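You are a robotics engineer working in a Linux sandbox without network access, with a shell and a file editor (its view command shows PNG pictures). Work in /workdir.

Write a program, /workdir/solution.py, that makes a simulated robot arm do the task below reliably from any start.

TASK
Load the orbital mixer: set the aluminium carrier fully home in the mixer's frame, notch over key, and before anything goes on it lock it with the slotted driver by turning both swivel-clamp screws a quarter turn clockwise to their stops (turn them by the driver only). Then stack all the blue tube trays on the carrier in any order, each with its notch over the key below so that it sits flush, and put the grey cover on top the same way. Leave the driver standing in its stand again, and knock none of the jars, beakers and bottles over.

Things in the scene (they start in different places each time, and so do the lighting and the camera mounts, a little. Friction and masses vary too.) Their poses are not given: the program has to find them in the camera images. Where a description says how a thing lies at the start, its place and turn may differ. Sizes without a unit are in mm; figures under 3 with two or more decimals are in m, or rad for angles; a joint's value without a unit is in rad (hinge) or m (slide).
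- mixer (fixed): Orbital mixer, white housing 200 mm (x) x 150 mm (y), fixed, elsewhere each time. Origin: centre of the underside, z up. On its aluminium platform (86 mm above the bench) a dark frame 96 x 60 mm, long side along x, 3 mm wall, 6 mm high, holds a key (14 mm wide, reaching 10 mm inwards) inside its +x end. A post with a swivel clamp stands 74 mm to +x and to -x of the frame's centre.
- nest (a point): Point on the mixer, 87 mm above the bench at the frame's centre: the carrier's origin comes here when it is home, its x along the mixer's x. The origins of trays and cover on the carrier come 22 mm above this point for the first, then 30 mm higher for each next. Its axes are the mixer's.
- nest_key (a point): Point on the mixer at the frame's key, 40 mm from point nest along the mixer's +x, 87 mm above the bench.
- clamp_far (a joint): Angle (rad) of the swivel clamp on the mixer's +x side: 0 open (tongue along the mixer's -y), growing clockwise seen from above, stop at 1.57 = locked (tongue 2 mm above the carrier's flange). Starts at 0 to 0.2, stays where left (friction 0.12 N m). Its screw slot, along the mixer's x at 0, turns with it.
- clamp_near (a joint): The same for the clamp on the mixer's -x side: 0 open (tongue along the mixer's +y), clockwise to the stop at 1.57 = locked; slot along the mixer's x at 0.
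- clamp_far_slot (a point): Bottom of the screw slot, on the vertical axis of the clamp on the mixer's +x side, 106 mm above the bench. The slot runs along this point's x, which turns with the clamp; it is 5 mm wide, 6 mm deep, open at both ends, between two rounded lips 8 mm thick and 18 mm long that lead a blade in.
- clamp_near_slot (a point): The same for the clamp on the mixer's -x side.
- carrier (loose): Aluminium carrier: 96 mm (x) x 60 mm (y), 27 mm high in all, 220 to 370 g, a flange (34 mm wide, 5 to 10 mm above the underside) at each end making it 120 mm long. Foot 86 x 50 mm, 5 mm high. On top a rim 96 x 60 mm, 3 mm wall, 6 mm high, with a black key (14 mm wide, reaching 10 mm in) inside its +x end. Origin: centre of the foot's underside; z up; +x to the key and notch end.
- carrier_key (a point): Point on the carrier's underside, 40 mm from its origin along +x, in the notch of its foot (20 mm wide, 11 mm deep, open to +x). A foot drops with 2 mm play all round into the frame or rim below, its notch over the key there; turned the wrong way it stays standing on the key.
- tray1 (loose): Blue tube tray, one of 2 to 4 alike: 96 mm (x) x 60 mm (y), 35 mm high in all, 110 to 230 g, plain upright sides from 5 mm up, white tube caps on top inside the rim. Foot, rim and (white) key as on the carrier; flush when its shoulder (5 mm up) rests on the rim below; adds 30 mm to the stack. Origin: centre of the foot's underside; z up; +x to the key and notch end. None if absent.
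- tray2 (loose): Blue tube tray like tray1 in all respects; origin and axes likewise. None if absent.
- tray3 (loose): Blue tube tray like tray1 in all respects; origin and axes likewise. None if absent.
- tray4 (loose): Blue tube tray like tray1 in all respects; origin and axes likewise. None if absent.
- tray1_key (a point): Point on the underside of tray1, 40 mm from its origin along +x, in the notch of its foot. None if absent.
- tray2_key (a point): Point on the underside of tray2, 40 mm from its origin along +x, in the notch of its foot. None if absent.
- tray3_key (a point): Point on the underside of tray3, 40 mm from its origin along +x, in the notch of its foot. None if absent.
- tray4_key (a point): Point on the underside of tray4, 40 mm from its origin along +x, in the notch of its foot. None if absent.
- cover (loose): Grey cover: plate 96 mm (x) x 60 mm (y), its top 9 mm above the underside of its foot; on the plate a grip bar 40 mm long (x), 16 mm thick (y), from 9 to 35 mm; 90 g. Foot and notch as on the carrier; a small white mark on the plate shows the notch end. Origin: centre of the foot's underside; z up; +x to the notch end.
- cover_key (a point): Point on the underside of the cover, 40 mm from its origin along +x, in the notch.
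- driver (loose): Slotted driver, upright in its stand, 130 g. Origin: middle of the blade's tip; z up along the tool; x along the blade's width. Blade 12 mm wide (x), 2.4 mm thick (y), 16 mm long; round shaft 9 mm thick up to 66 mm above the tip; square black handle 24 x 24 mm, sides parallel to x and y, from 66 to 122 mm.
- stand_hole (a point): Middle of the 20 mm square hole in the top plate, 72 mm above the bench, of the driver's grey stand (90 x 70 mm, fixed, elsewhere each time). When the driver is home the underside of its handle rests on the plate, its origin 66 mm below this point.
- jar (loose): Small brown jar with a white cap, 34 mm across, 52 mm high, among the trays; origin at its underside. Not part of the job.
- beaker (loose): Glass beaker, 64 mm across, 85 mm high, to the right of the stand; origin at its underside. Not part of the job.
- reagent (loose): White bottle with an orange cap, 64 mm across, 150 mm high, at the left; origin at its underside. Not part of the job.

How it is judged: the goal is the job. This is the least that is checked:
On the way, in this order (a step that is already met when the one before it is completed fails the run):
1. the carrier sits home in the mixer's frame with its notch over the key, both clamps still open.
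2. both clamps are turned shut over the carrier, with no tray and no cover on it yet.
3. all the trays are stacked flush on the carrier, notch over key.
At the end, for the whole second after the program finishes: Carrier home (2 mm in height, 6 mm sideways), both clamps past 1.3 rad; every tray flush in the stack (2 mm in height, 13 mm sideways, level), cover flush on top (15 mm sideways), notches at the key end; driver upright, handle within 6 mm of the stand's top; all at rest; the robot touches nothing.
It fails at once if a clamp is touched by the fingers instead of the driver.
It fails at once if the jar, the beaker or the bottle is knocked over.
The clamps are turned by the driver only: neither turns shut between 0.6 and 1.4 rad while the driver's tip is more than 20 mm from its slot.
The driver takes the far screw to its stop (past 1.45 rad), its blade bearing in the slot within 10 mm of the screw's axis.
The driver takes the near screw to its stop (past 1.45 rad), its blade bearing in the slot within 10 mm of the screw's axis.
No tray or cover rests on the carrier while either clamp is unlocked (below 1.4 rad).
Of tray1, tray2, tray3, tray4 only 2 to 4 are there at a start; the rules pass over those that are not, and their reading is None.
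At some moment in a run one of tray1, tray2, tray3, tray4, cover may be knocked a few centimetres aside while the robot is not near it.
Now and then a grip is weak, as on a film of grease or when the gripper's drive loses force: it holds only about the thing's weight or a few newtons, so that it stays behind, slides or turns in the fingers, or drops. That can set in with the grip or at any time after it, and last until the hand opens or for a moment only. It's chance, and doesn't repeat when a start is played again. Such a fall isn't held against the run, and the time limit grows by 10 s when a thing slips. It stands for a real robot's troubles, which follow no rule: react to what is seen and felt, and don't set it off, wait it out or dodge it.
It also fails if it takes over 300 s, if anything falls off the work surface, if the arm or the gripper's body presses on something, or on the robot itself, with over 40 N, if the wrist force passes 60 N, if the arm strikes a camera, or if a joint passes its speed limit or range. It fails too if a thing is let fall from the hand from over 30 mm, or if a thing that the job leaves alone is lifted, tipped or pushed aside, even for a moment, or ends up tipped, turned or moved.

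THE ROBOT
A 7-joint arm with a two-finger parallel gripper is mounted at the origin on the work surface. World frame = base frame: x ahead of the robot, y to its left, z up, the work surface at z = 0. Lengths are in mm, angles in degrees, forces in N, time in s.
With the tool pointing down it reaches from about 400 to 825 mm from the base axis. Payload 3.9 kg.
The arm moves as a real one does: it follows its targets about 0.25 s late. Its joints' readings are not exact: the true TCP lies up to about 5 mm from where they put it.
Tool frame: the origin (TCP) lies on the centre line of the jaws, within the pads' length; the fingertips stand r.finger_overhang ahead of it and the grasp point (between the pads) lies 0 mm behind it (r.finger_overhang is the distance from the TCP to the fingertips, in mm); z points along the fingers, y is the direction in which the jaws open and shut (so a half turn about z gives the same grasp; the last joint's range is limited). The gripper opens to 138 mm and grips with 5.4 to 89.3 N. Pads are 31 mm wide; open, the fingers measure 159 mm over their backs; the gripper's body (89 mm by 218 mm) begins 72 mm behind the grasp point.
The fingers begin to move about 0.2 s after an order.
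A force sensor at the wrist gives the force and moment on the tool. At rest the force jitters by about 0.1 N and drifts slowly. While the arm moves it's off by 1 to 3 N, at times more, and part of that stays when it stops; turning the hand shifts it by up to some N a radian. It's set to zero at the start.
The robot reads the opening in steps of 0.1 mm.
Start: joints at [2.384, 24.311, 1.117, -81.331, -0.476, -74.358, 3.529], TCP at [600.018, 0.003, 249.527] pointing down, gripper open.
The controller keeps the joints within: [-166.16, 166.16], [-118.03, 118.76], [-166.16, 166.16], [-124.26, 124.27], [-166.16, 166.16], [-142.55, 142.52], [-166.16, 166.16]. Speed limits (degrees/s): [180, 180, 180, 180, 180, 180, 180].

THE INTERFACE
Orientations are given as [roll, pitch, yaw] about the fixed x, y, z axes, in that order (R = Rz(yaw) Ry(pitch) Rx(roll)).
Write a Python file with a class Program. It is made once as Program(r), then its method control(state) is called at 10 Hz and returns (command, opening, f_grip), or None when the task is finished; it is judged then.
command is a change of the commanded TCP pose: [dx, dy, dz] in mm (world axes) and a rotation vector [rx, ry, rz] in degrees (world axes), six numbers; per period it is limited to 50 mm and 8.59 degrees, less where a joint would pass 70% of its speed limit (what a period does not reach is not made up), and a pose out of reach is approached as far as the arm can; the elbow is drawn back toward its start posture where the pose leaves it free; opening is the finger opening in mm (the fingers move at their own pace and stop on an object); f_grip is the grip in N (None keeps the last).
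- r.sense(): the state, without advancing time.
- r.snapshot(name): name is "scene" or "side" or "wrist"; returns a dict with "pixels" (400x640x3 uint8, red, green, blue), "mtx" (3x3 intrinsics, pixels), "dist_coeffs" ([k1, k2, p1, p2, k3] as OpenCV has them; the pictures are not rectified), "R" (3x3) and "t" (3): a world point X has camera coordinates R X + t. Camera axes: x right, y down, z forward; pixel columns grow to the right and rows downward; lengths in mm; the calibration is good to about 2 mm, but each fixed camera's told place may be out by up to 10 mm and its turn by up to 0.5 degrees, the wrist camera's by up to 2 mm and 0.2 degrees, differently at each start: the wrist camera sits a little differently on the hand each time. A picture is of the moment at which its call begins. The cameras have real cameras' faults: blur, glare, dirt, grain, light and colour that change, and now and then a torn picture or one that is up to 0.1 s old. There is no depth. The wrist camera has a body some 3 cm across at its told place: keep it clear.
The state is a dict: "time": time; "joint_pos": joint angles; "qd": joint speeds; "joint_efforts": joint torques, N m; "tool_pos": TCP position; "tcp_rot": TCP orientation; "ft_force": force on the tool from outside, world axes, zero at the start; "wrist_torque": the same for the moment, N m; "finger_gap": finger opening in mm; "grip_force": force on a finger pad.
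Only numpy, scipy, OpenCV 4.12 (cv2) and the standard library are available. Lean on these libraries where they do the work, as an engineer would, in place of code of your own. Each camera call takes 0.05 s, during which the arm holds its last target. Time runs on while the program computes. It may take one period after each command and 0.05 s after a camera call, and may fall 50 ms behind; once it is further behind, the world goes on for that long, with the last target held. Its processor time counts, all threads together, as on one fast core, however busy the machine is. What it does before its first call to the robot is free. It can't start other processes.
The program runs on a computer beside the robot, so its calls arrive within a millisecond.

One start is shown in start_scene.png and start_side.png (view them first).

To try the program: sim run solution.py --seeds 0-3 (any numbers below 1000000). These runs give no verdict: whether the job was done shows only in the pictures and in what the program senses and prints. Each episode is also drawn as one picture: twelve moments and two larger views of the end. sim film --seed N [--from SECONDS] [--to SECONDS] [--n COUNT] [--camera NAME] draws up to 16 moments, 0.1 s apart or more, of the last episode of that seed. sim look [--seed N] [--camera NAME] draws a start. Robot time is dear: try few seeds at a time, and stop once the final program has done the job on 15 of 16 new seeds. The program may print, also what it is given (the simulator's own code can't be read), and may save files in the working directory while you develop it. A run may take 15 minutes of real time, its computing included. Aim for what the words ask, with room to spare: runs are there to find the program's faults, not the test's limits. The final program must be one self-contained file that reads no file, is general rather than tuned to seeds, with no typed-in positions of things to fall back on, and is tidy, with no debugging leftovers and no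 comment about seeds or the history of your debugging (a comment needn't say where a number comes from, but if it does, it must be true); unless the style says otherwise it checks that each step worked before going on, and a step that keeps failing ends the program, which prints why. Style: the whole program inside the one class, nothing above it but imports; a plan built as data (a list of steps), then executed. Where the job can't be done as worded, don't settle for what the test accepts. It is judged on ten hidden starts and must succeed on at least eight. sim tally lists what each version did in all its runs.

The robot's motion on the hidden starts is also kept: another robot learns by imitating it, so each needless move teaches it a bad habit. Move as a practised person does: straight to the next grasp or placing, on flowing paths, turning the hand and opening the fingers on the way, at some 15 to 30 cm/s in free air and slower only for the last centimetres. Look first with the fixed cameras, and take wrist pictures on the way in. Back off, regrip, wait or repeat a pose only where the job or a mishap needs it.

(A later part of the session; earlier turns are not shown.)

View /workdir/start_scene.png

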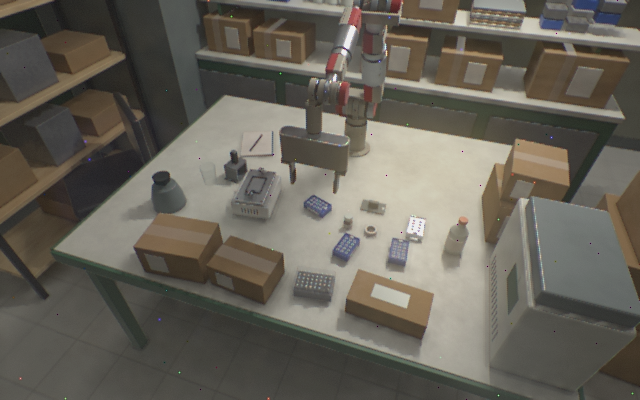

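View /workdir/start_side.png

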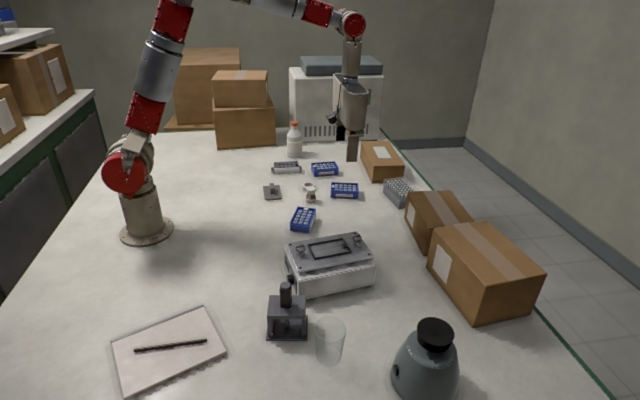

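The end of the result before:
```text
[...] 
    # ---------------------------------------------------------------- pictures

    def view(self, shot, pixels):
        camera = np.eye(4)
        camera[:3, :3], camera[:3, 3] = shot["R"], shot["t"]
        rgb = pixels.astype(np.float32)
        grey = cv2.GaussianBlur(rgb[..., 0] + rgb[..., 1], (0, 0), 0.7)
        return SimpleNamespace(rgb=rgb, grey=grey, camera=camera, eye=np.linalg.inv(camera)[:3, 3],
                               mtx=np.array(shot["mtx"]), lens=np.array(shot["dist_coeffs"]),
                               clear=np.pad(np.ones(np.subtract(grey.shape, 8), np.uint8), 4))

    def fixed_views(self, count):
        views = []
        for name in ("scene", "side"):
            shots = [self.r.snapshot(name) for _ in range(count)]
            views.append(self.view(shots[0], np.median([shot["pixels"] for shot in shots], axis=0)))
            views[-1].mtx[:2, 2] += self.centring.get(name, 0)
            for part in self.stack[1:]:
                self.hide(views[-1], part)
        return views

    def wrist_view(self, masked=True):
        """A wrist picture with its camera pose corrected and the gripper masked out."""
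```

```bash
cd /workdir && python3 - <<'E'
import sys; sys.path.insert(0,'dev')
from ed import *
sub('''    def timing(self, delta, speed=None, ramp=0.0):''','''    def timing(self, delta, speed=None):''')
sub('duration, ramp = 0.3, max(ramp, 0.15)','duration, ramp = 0.3, 0.15')
sub('''        duration = max(duration, 2 * ramp)
        return duration, ramp
''','''        return max(duration, 2 * ramp), ramp
''')
sub('''    def stroke(self, delta, delay=0.0, speed=None, ramp=0.0):
        duration, ramp = self.timing(delta, speed, ramp)''','''    def stroke(self, delta, delay=0.0, speed=None):
        """Add a move by `delta` to those under way."""
        duration, ramp = self.timing(delta, speed)''')
sub('''    def attempt(self, step, subject):
''','''    def attempt(self, step, subject):
        """Run one step, again from where things then stand after each setback."""
''')
sub('''    def leave(self, _):
''','''    def leave(self, _):
        """Lift the open hand clear of the finished stack."""
''')
sub('''    def move_jaws(self, opening):
''','''    def move_jaws(self, opening):
        """Order an opening and wait until the fingers reach it or stop on something."""
''')
sub('''    def survey(self):
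        """Calibrate the wrist camera on the fingertips and find everything with the fixed cameras."""
''','''    def calibrate_wrist(self):
        """Find the error in the wrist camera's told place from how it sees the fingertips."""
''')
sub('''        self.note("mount", *self.mount)

''','''        self.note("mount", *self.mount)

    def survey(self):
        """Find everything roughly with the fixed cameras."""
''')
sub('''            self.survey()
''','''            self.calibrate_wrist()
            self.survey()
''')
sub('''        scores = {kind: self.bench_scores(views, kind) for kind in ("carrier", "cover")}
''','''
        # Carrier and cover look alike from afar: take the assignment that scores best as a pair.
        scores = {kind: self.bench_scores(views, kind) for kind in ("carrier", "cover")}
''')
sub('''        brown = [self.orangeness(view, 22)''','''
        # First evidence for the small things between the parts; the wrist camera adds to it.
        brown = [self.orangeness(view, 22)''')
sub('''    SLOT_HEIGHT, DRIVER_HOME = 106, 6
''','''    SLOT_HEIGHT, DRIVER_HOME = 106, 6  # heights of a slot's bottom and of the stowed driver's tip
''')
sub('''    START = (600.018, 0.003, 249.527, 0, 0, 0)
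''','''    START = (600.018, 0.003, 249.527, 0, 0, 0)  # the hand's commanded pose at the start
''')
sub('''    GRIP, JAW_ROOM, TRIES, GRID = 45, 16, 5, 3.0
''','''    GRIP, JAW_ROOM = 45, 16  # grip force; least opening beyond a part's width
    TRIES, GRID = 5, 3.0  # attempts at a step; spacing of the spots searched on the bench
''')
E
python3 dev/build.py; awk 'length>120{print FILENAME": "FNR": "length}' solution.py; grep -n -e note -e dbg -e seed solution.py; time sim run solution.py --seeds 200-203
```

```text
seed 200: ran (78.21 s, 2.36 s of it while the program computed)
  peaks (forces smoothed over 0.04 s; joint_speed as a share of its limit): {'wrist_N': 18.83, 'joint_speed': 0.46}
  printed:
    7.3 s, load carrier: the grip was weak
    Mixer loaded with 3 trays.
seed 201: ran (82.34 s, 2.59 s of it while the program computed)
  peaks (forces smoothed over 0.04 s; joint_speed as a share of its limit): {'wrist_N': 25.19, 'joint_speed': 0.46}
  printed:
    62.6 s, load tray: the grip weakened on the way
    Mixer loaded with 3 trays.
seed 202: ran (85.28 s, 3.02 s of it while the program computed)
  peaks (forces smoothed over 0.04 s; joint_speed as a share of its limit): {'wrist_N': 17.96, 'joint_speed': 0.48}
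  printed:
    Mixer loaded with 4 trays.
seed 203: ran (88.82 s, 2.97 s of it while the program computed)
  peaks (forces smoothed over 0.04 s; joint_speed as a share of its limit): {'wrist_N': 17.46, 'joint_speed': 0.46}
  printed:
    Mixer loaded with 4 trays.
seed 200 drawn, picture: /workdir/pics/film_68_200.png
seed 201 drawn, picture: /workdir/pics/film_68_201.png
seed 202 drawn, picture: /workdir/pics/film_68_202.png
seed 203 drawn, picture: /workdir/pics/film_68_203.png
4 run

real	2m18.575s
user	0m0.025s
sys	0m0.000s
```

```bash
cd /workdir && cat > dev/ends.py <<'E'
import sys,glob,cv2,numpy as np,os
R=[]
for s in sys.argv[1:]:
    im=cv2.imread(max(glob.glob(f'pics/film_*_{s}.png'),key=os.path.getmtime)); e=im[675:]
    a=cv2.resize(e[40:360,130:600],(470,320)); b=cv2.resize(e[110:430,780:1100],(480,480),interpolation=cv2.INTER_CUBIC)
    a=np.vstack([a,np.zeros((160,470,3),np.uint8)]); cv2.putText(a,s,(10,380),0,1.2,(0,255,255),2); x=np.hstack([a,b]); R.append((255*(x/np.percentile(x,99.7)).clip(0,1)).astype(np.uint8))
cv2.imwrite('pics/z.png',np.vstack([np.hstack(R[k:k+2]) for k in range(0,len(R),2)]))
E
python3 dev/ends.py 200 201 202 203; sim film --seed 202 --from 12 --to 42 --n 16 --camera wrist
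```

View /workdir/pics/z.png

```text
picture: /workdir/pics/part_0_202.png
```

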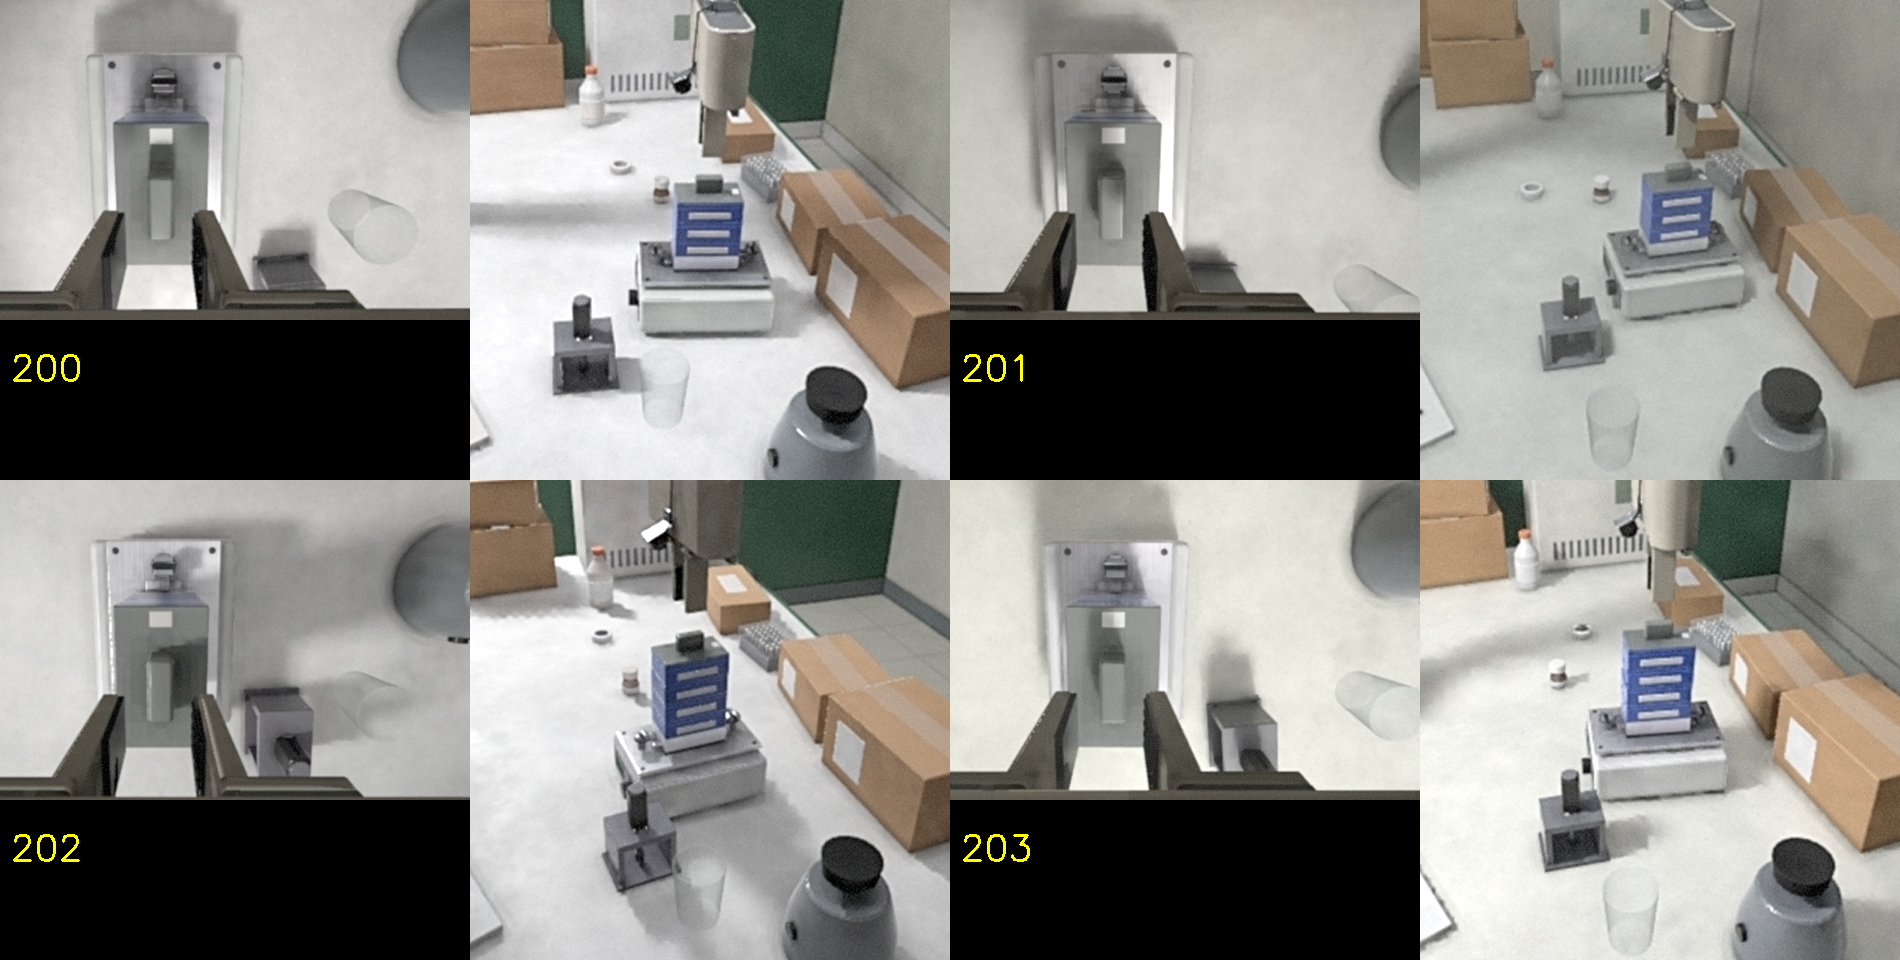

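```bash
cd /workdir && export OMP_NUM_THREADS=1 && cat > dev/slots.py <<'E'
import sys; sys.path.insert(0,'dev')
from cal import *
rows=[]
for r in map(int,sys.argv[1:]):
    d=run(r); N=d['notes']; M=d['things'][0][1]; k0=[n for n in N if n[2]=='stowed'][0][1]; k1=[n for n in N if n[2]=='seated' and n[3]=='tray'][0][1]; ims=[]
    Vs=[V(r,k) for k in range(k0,k1) if d['shots'][k][0]=='wrist']
    for x in (74,-74):
        g=np.linspace(22,-22,220); P=p.apply(M,np.stack(np.broadcast_arrays(x+g[:,None],g[None,:],111.),-1))
        c=P[110,110]; sc=lambda v:p.sample(v.clear,p.project(v,P[::20,::20])).mean()*1000-np.linalg.norm((v.eye-c)[:2])-v.speed*.1-(300 if 59<v.hand[2,3]<400 and d['log'][np.argmin([abs(l[0]['time']-v.time) for l in d['log']])][4] else 0)
        v=max(Vs,key=sc); im=p.sample(v.rgb,p.project(v,P)); im=(255*(im/im.max())).astype(np.uint8); cv2.line(im,(0,110),(25,110),(255,0,0)); cv2.line(im,(195,110),(220,110),(255,0,0)); cv2.putText(im,'%d %s'%(r,'far' if x>0 else 'near'),(3,15),0,.5,(255,0,0)); ims.append(im)
    rows.append(np.hstack(ims))
sheet(rows,4)
E
python3 dev/slots.py 1 2 4 5 7 8 9 10 11 12 13 14; cp pics/z.png pics/za.png; sim run solution.py --seeds 204-207; python3 dev/ends.py 204 205 206 207
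```

View /workdir/pics/za.png

View /workdir/pics/z.png

```text
seed 204: ran (82.68 s, 2.23 s of it while the program computed)
  peaks (forces smoothed over 0.04 s; joint_speed as a share of its limit): {'wrist_N': 19.87, 'joint_speed': 0.52}
  printed:
    32.9 s, lock far: it stands 4.7 mm too high
    Mixer loaded with 2 trays.
seed 205: ran (69.22 s, 2.92 s of it while the program computed)
  peaks (forces smoothed over 0.04 s; joint_speed as a share of its limit): {'wrist_N': 16.41, 'joint_speed': 0.51}
  printed:
    Mixer loaded with 2 trays.
seed 206: ran (75.81 s, 2.86 s of it while the program computed)
  peaks (forces smoothed over 0.04 s; joint_speed as a share of its limit): {'wrist_N': 17.68, 'joint_speed': 0.43}
  printed:
    26.4 s, lock far: no stop was felt
    Mixer loaded with 2 trays.
seed 207: ran (102.79 s, 2.19 s of it while the program computed)
  peaks (forces smoothed over 0.04 s; joint_speed as a share of its limit): {'wrist_N': 21.53, 'joint_speed': 0.49}
  printed:
    59.7 s, load tray: the grip was weak
    88.9 s, load cover: it does not sit flush
    92.1 s, load cover: the grip was weak
    Mixer loaded with 4 trays.
seed 204 drawn, picture: /workdir/pics/film_72_204.png
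seed 205 drawn, picture: /workdir/pics/film_72_205.png
seed 206 drawn, picture: /workdir/pics/film_72_206.png
seed 207 drawn, picture: /workdir/pics/film_72_207.png
4 run
```

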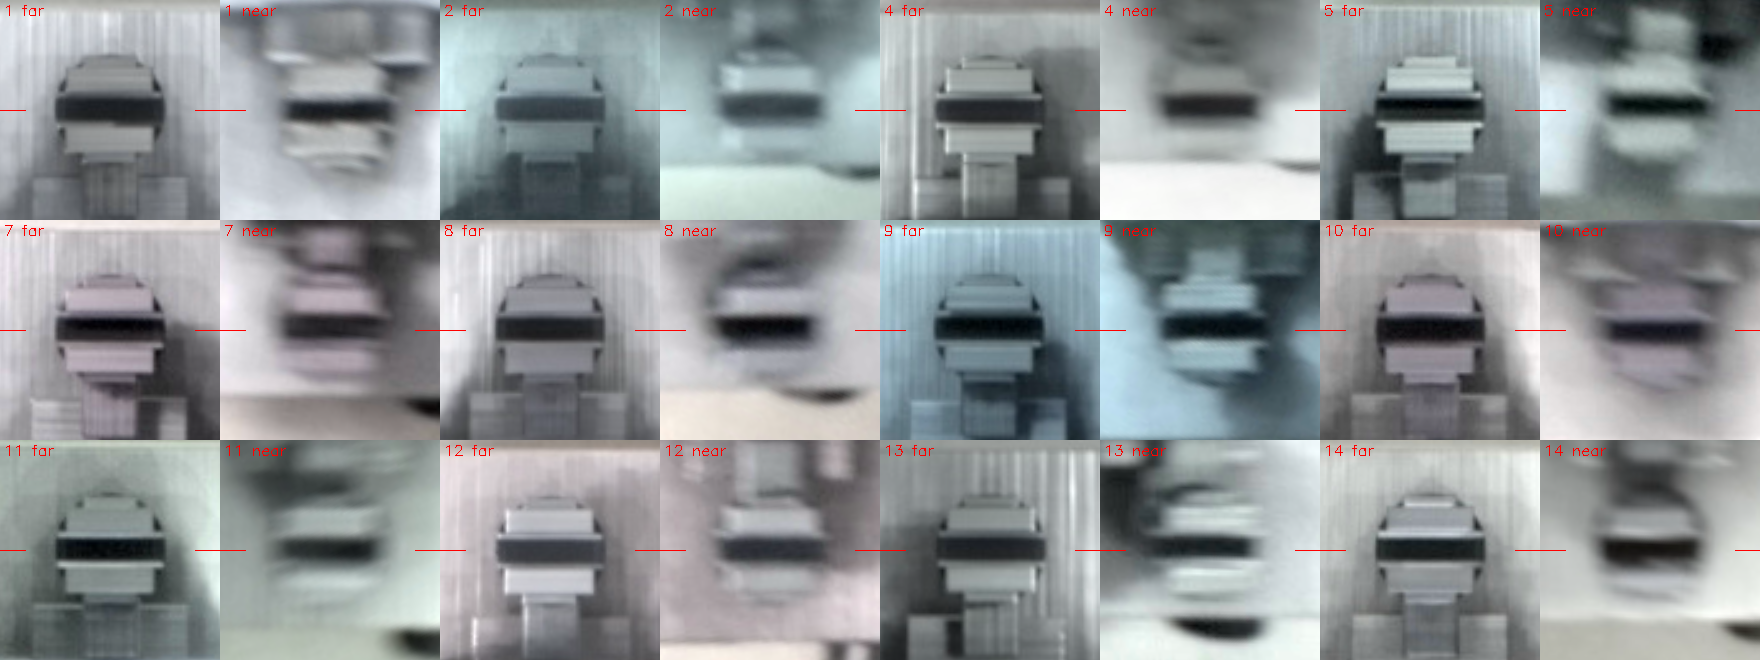

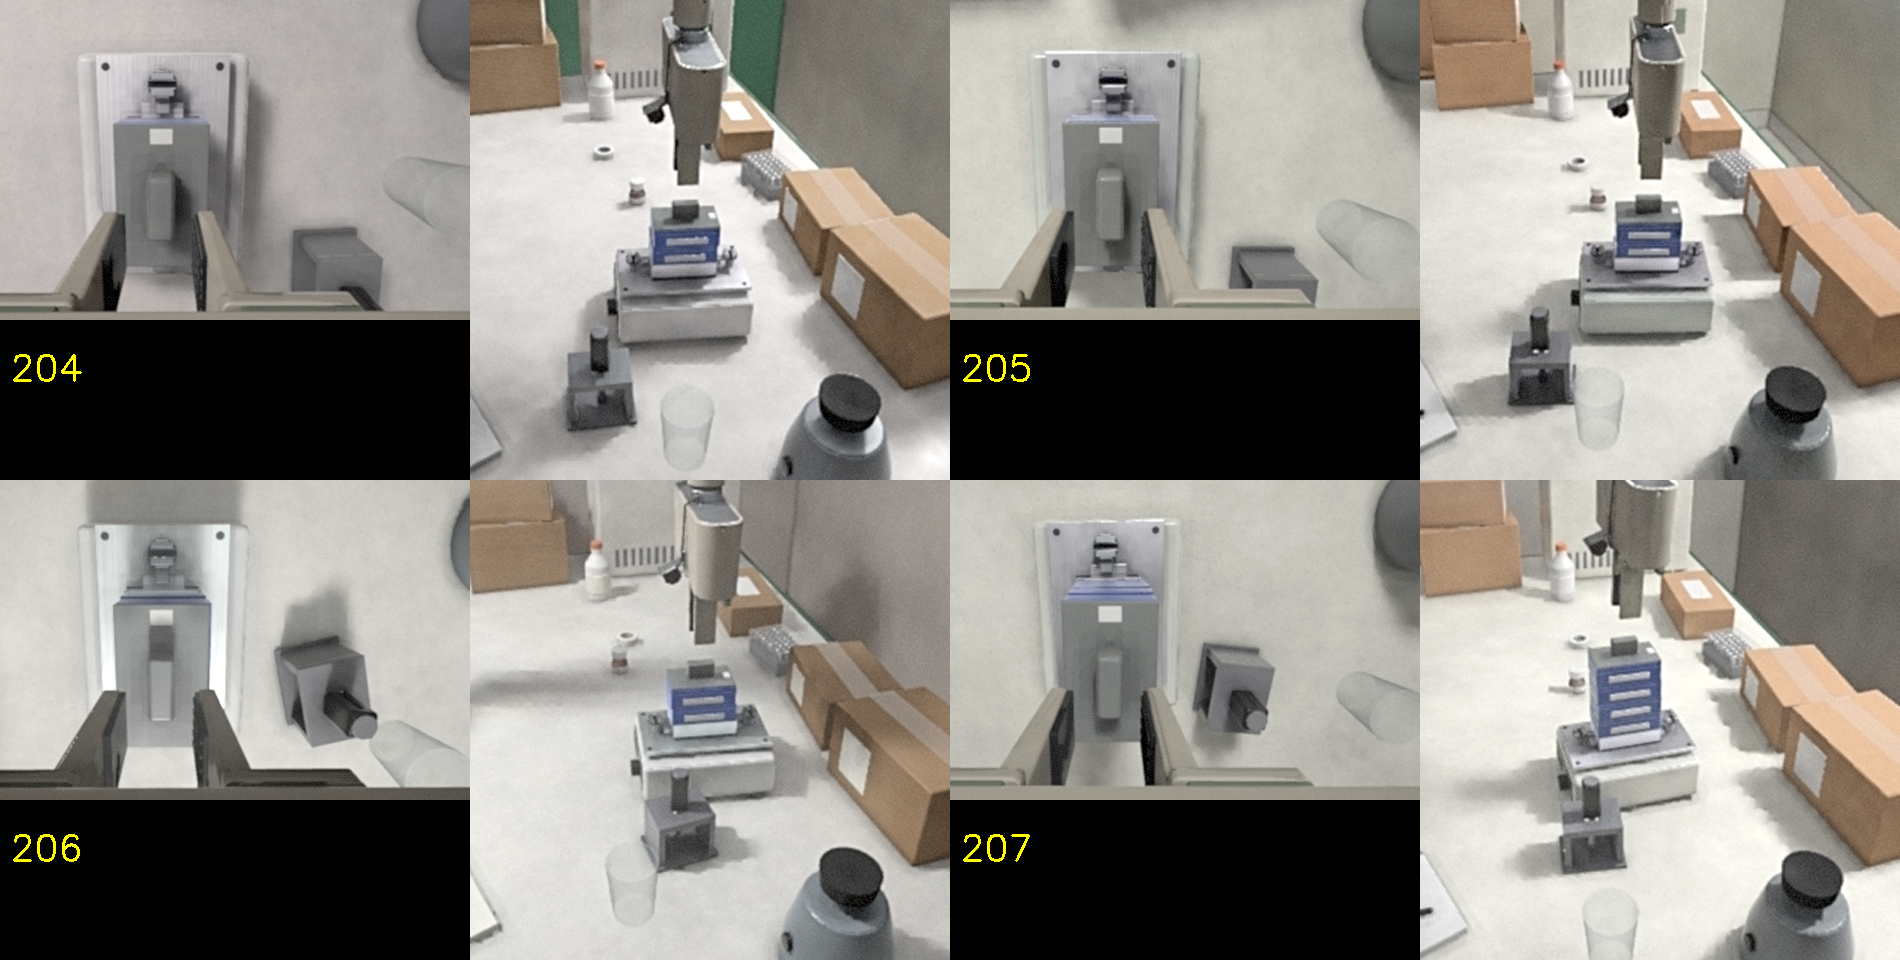

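```bash
cd /workdir && sim film --seed 204 --from 13.5 --to 36 --n 16 --camera wrist; sim film --seed 206 --from 15.5 --to 30.5 --n 16 --camera wrist; sim film --seed 207 --from 83.5 --to 92.5 --n 16 --camera wrist; ls -t pics | head -3
```

```text
picture: /workdir/pics/part_1_204.png
picture: /workdir/pics/part_2_206.png
picture: /workdir/pics/part_3_207.png
part_3_207.png
part_2_206.png
part_1_204.png
```

View /workdir/pics/part_1_204.png

View /workdir/pics/part_2_206.png

View /workdir/pics/part_3_207.png

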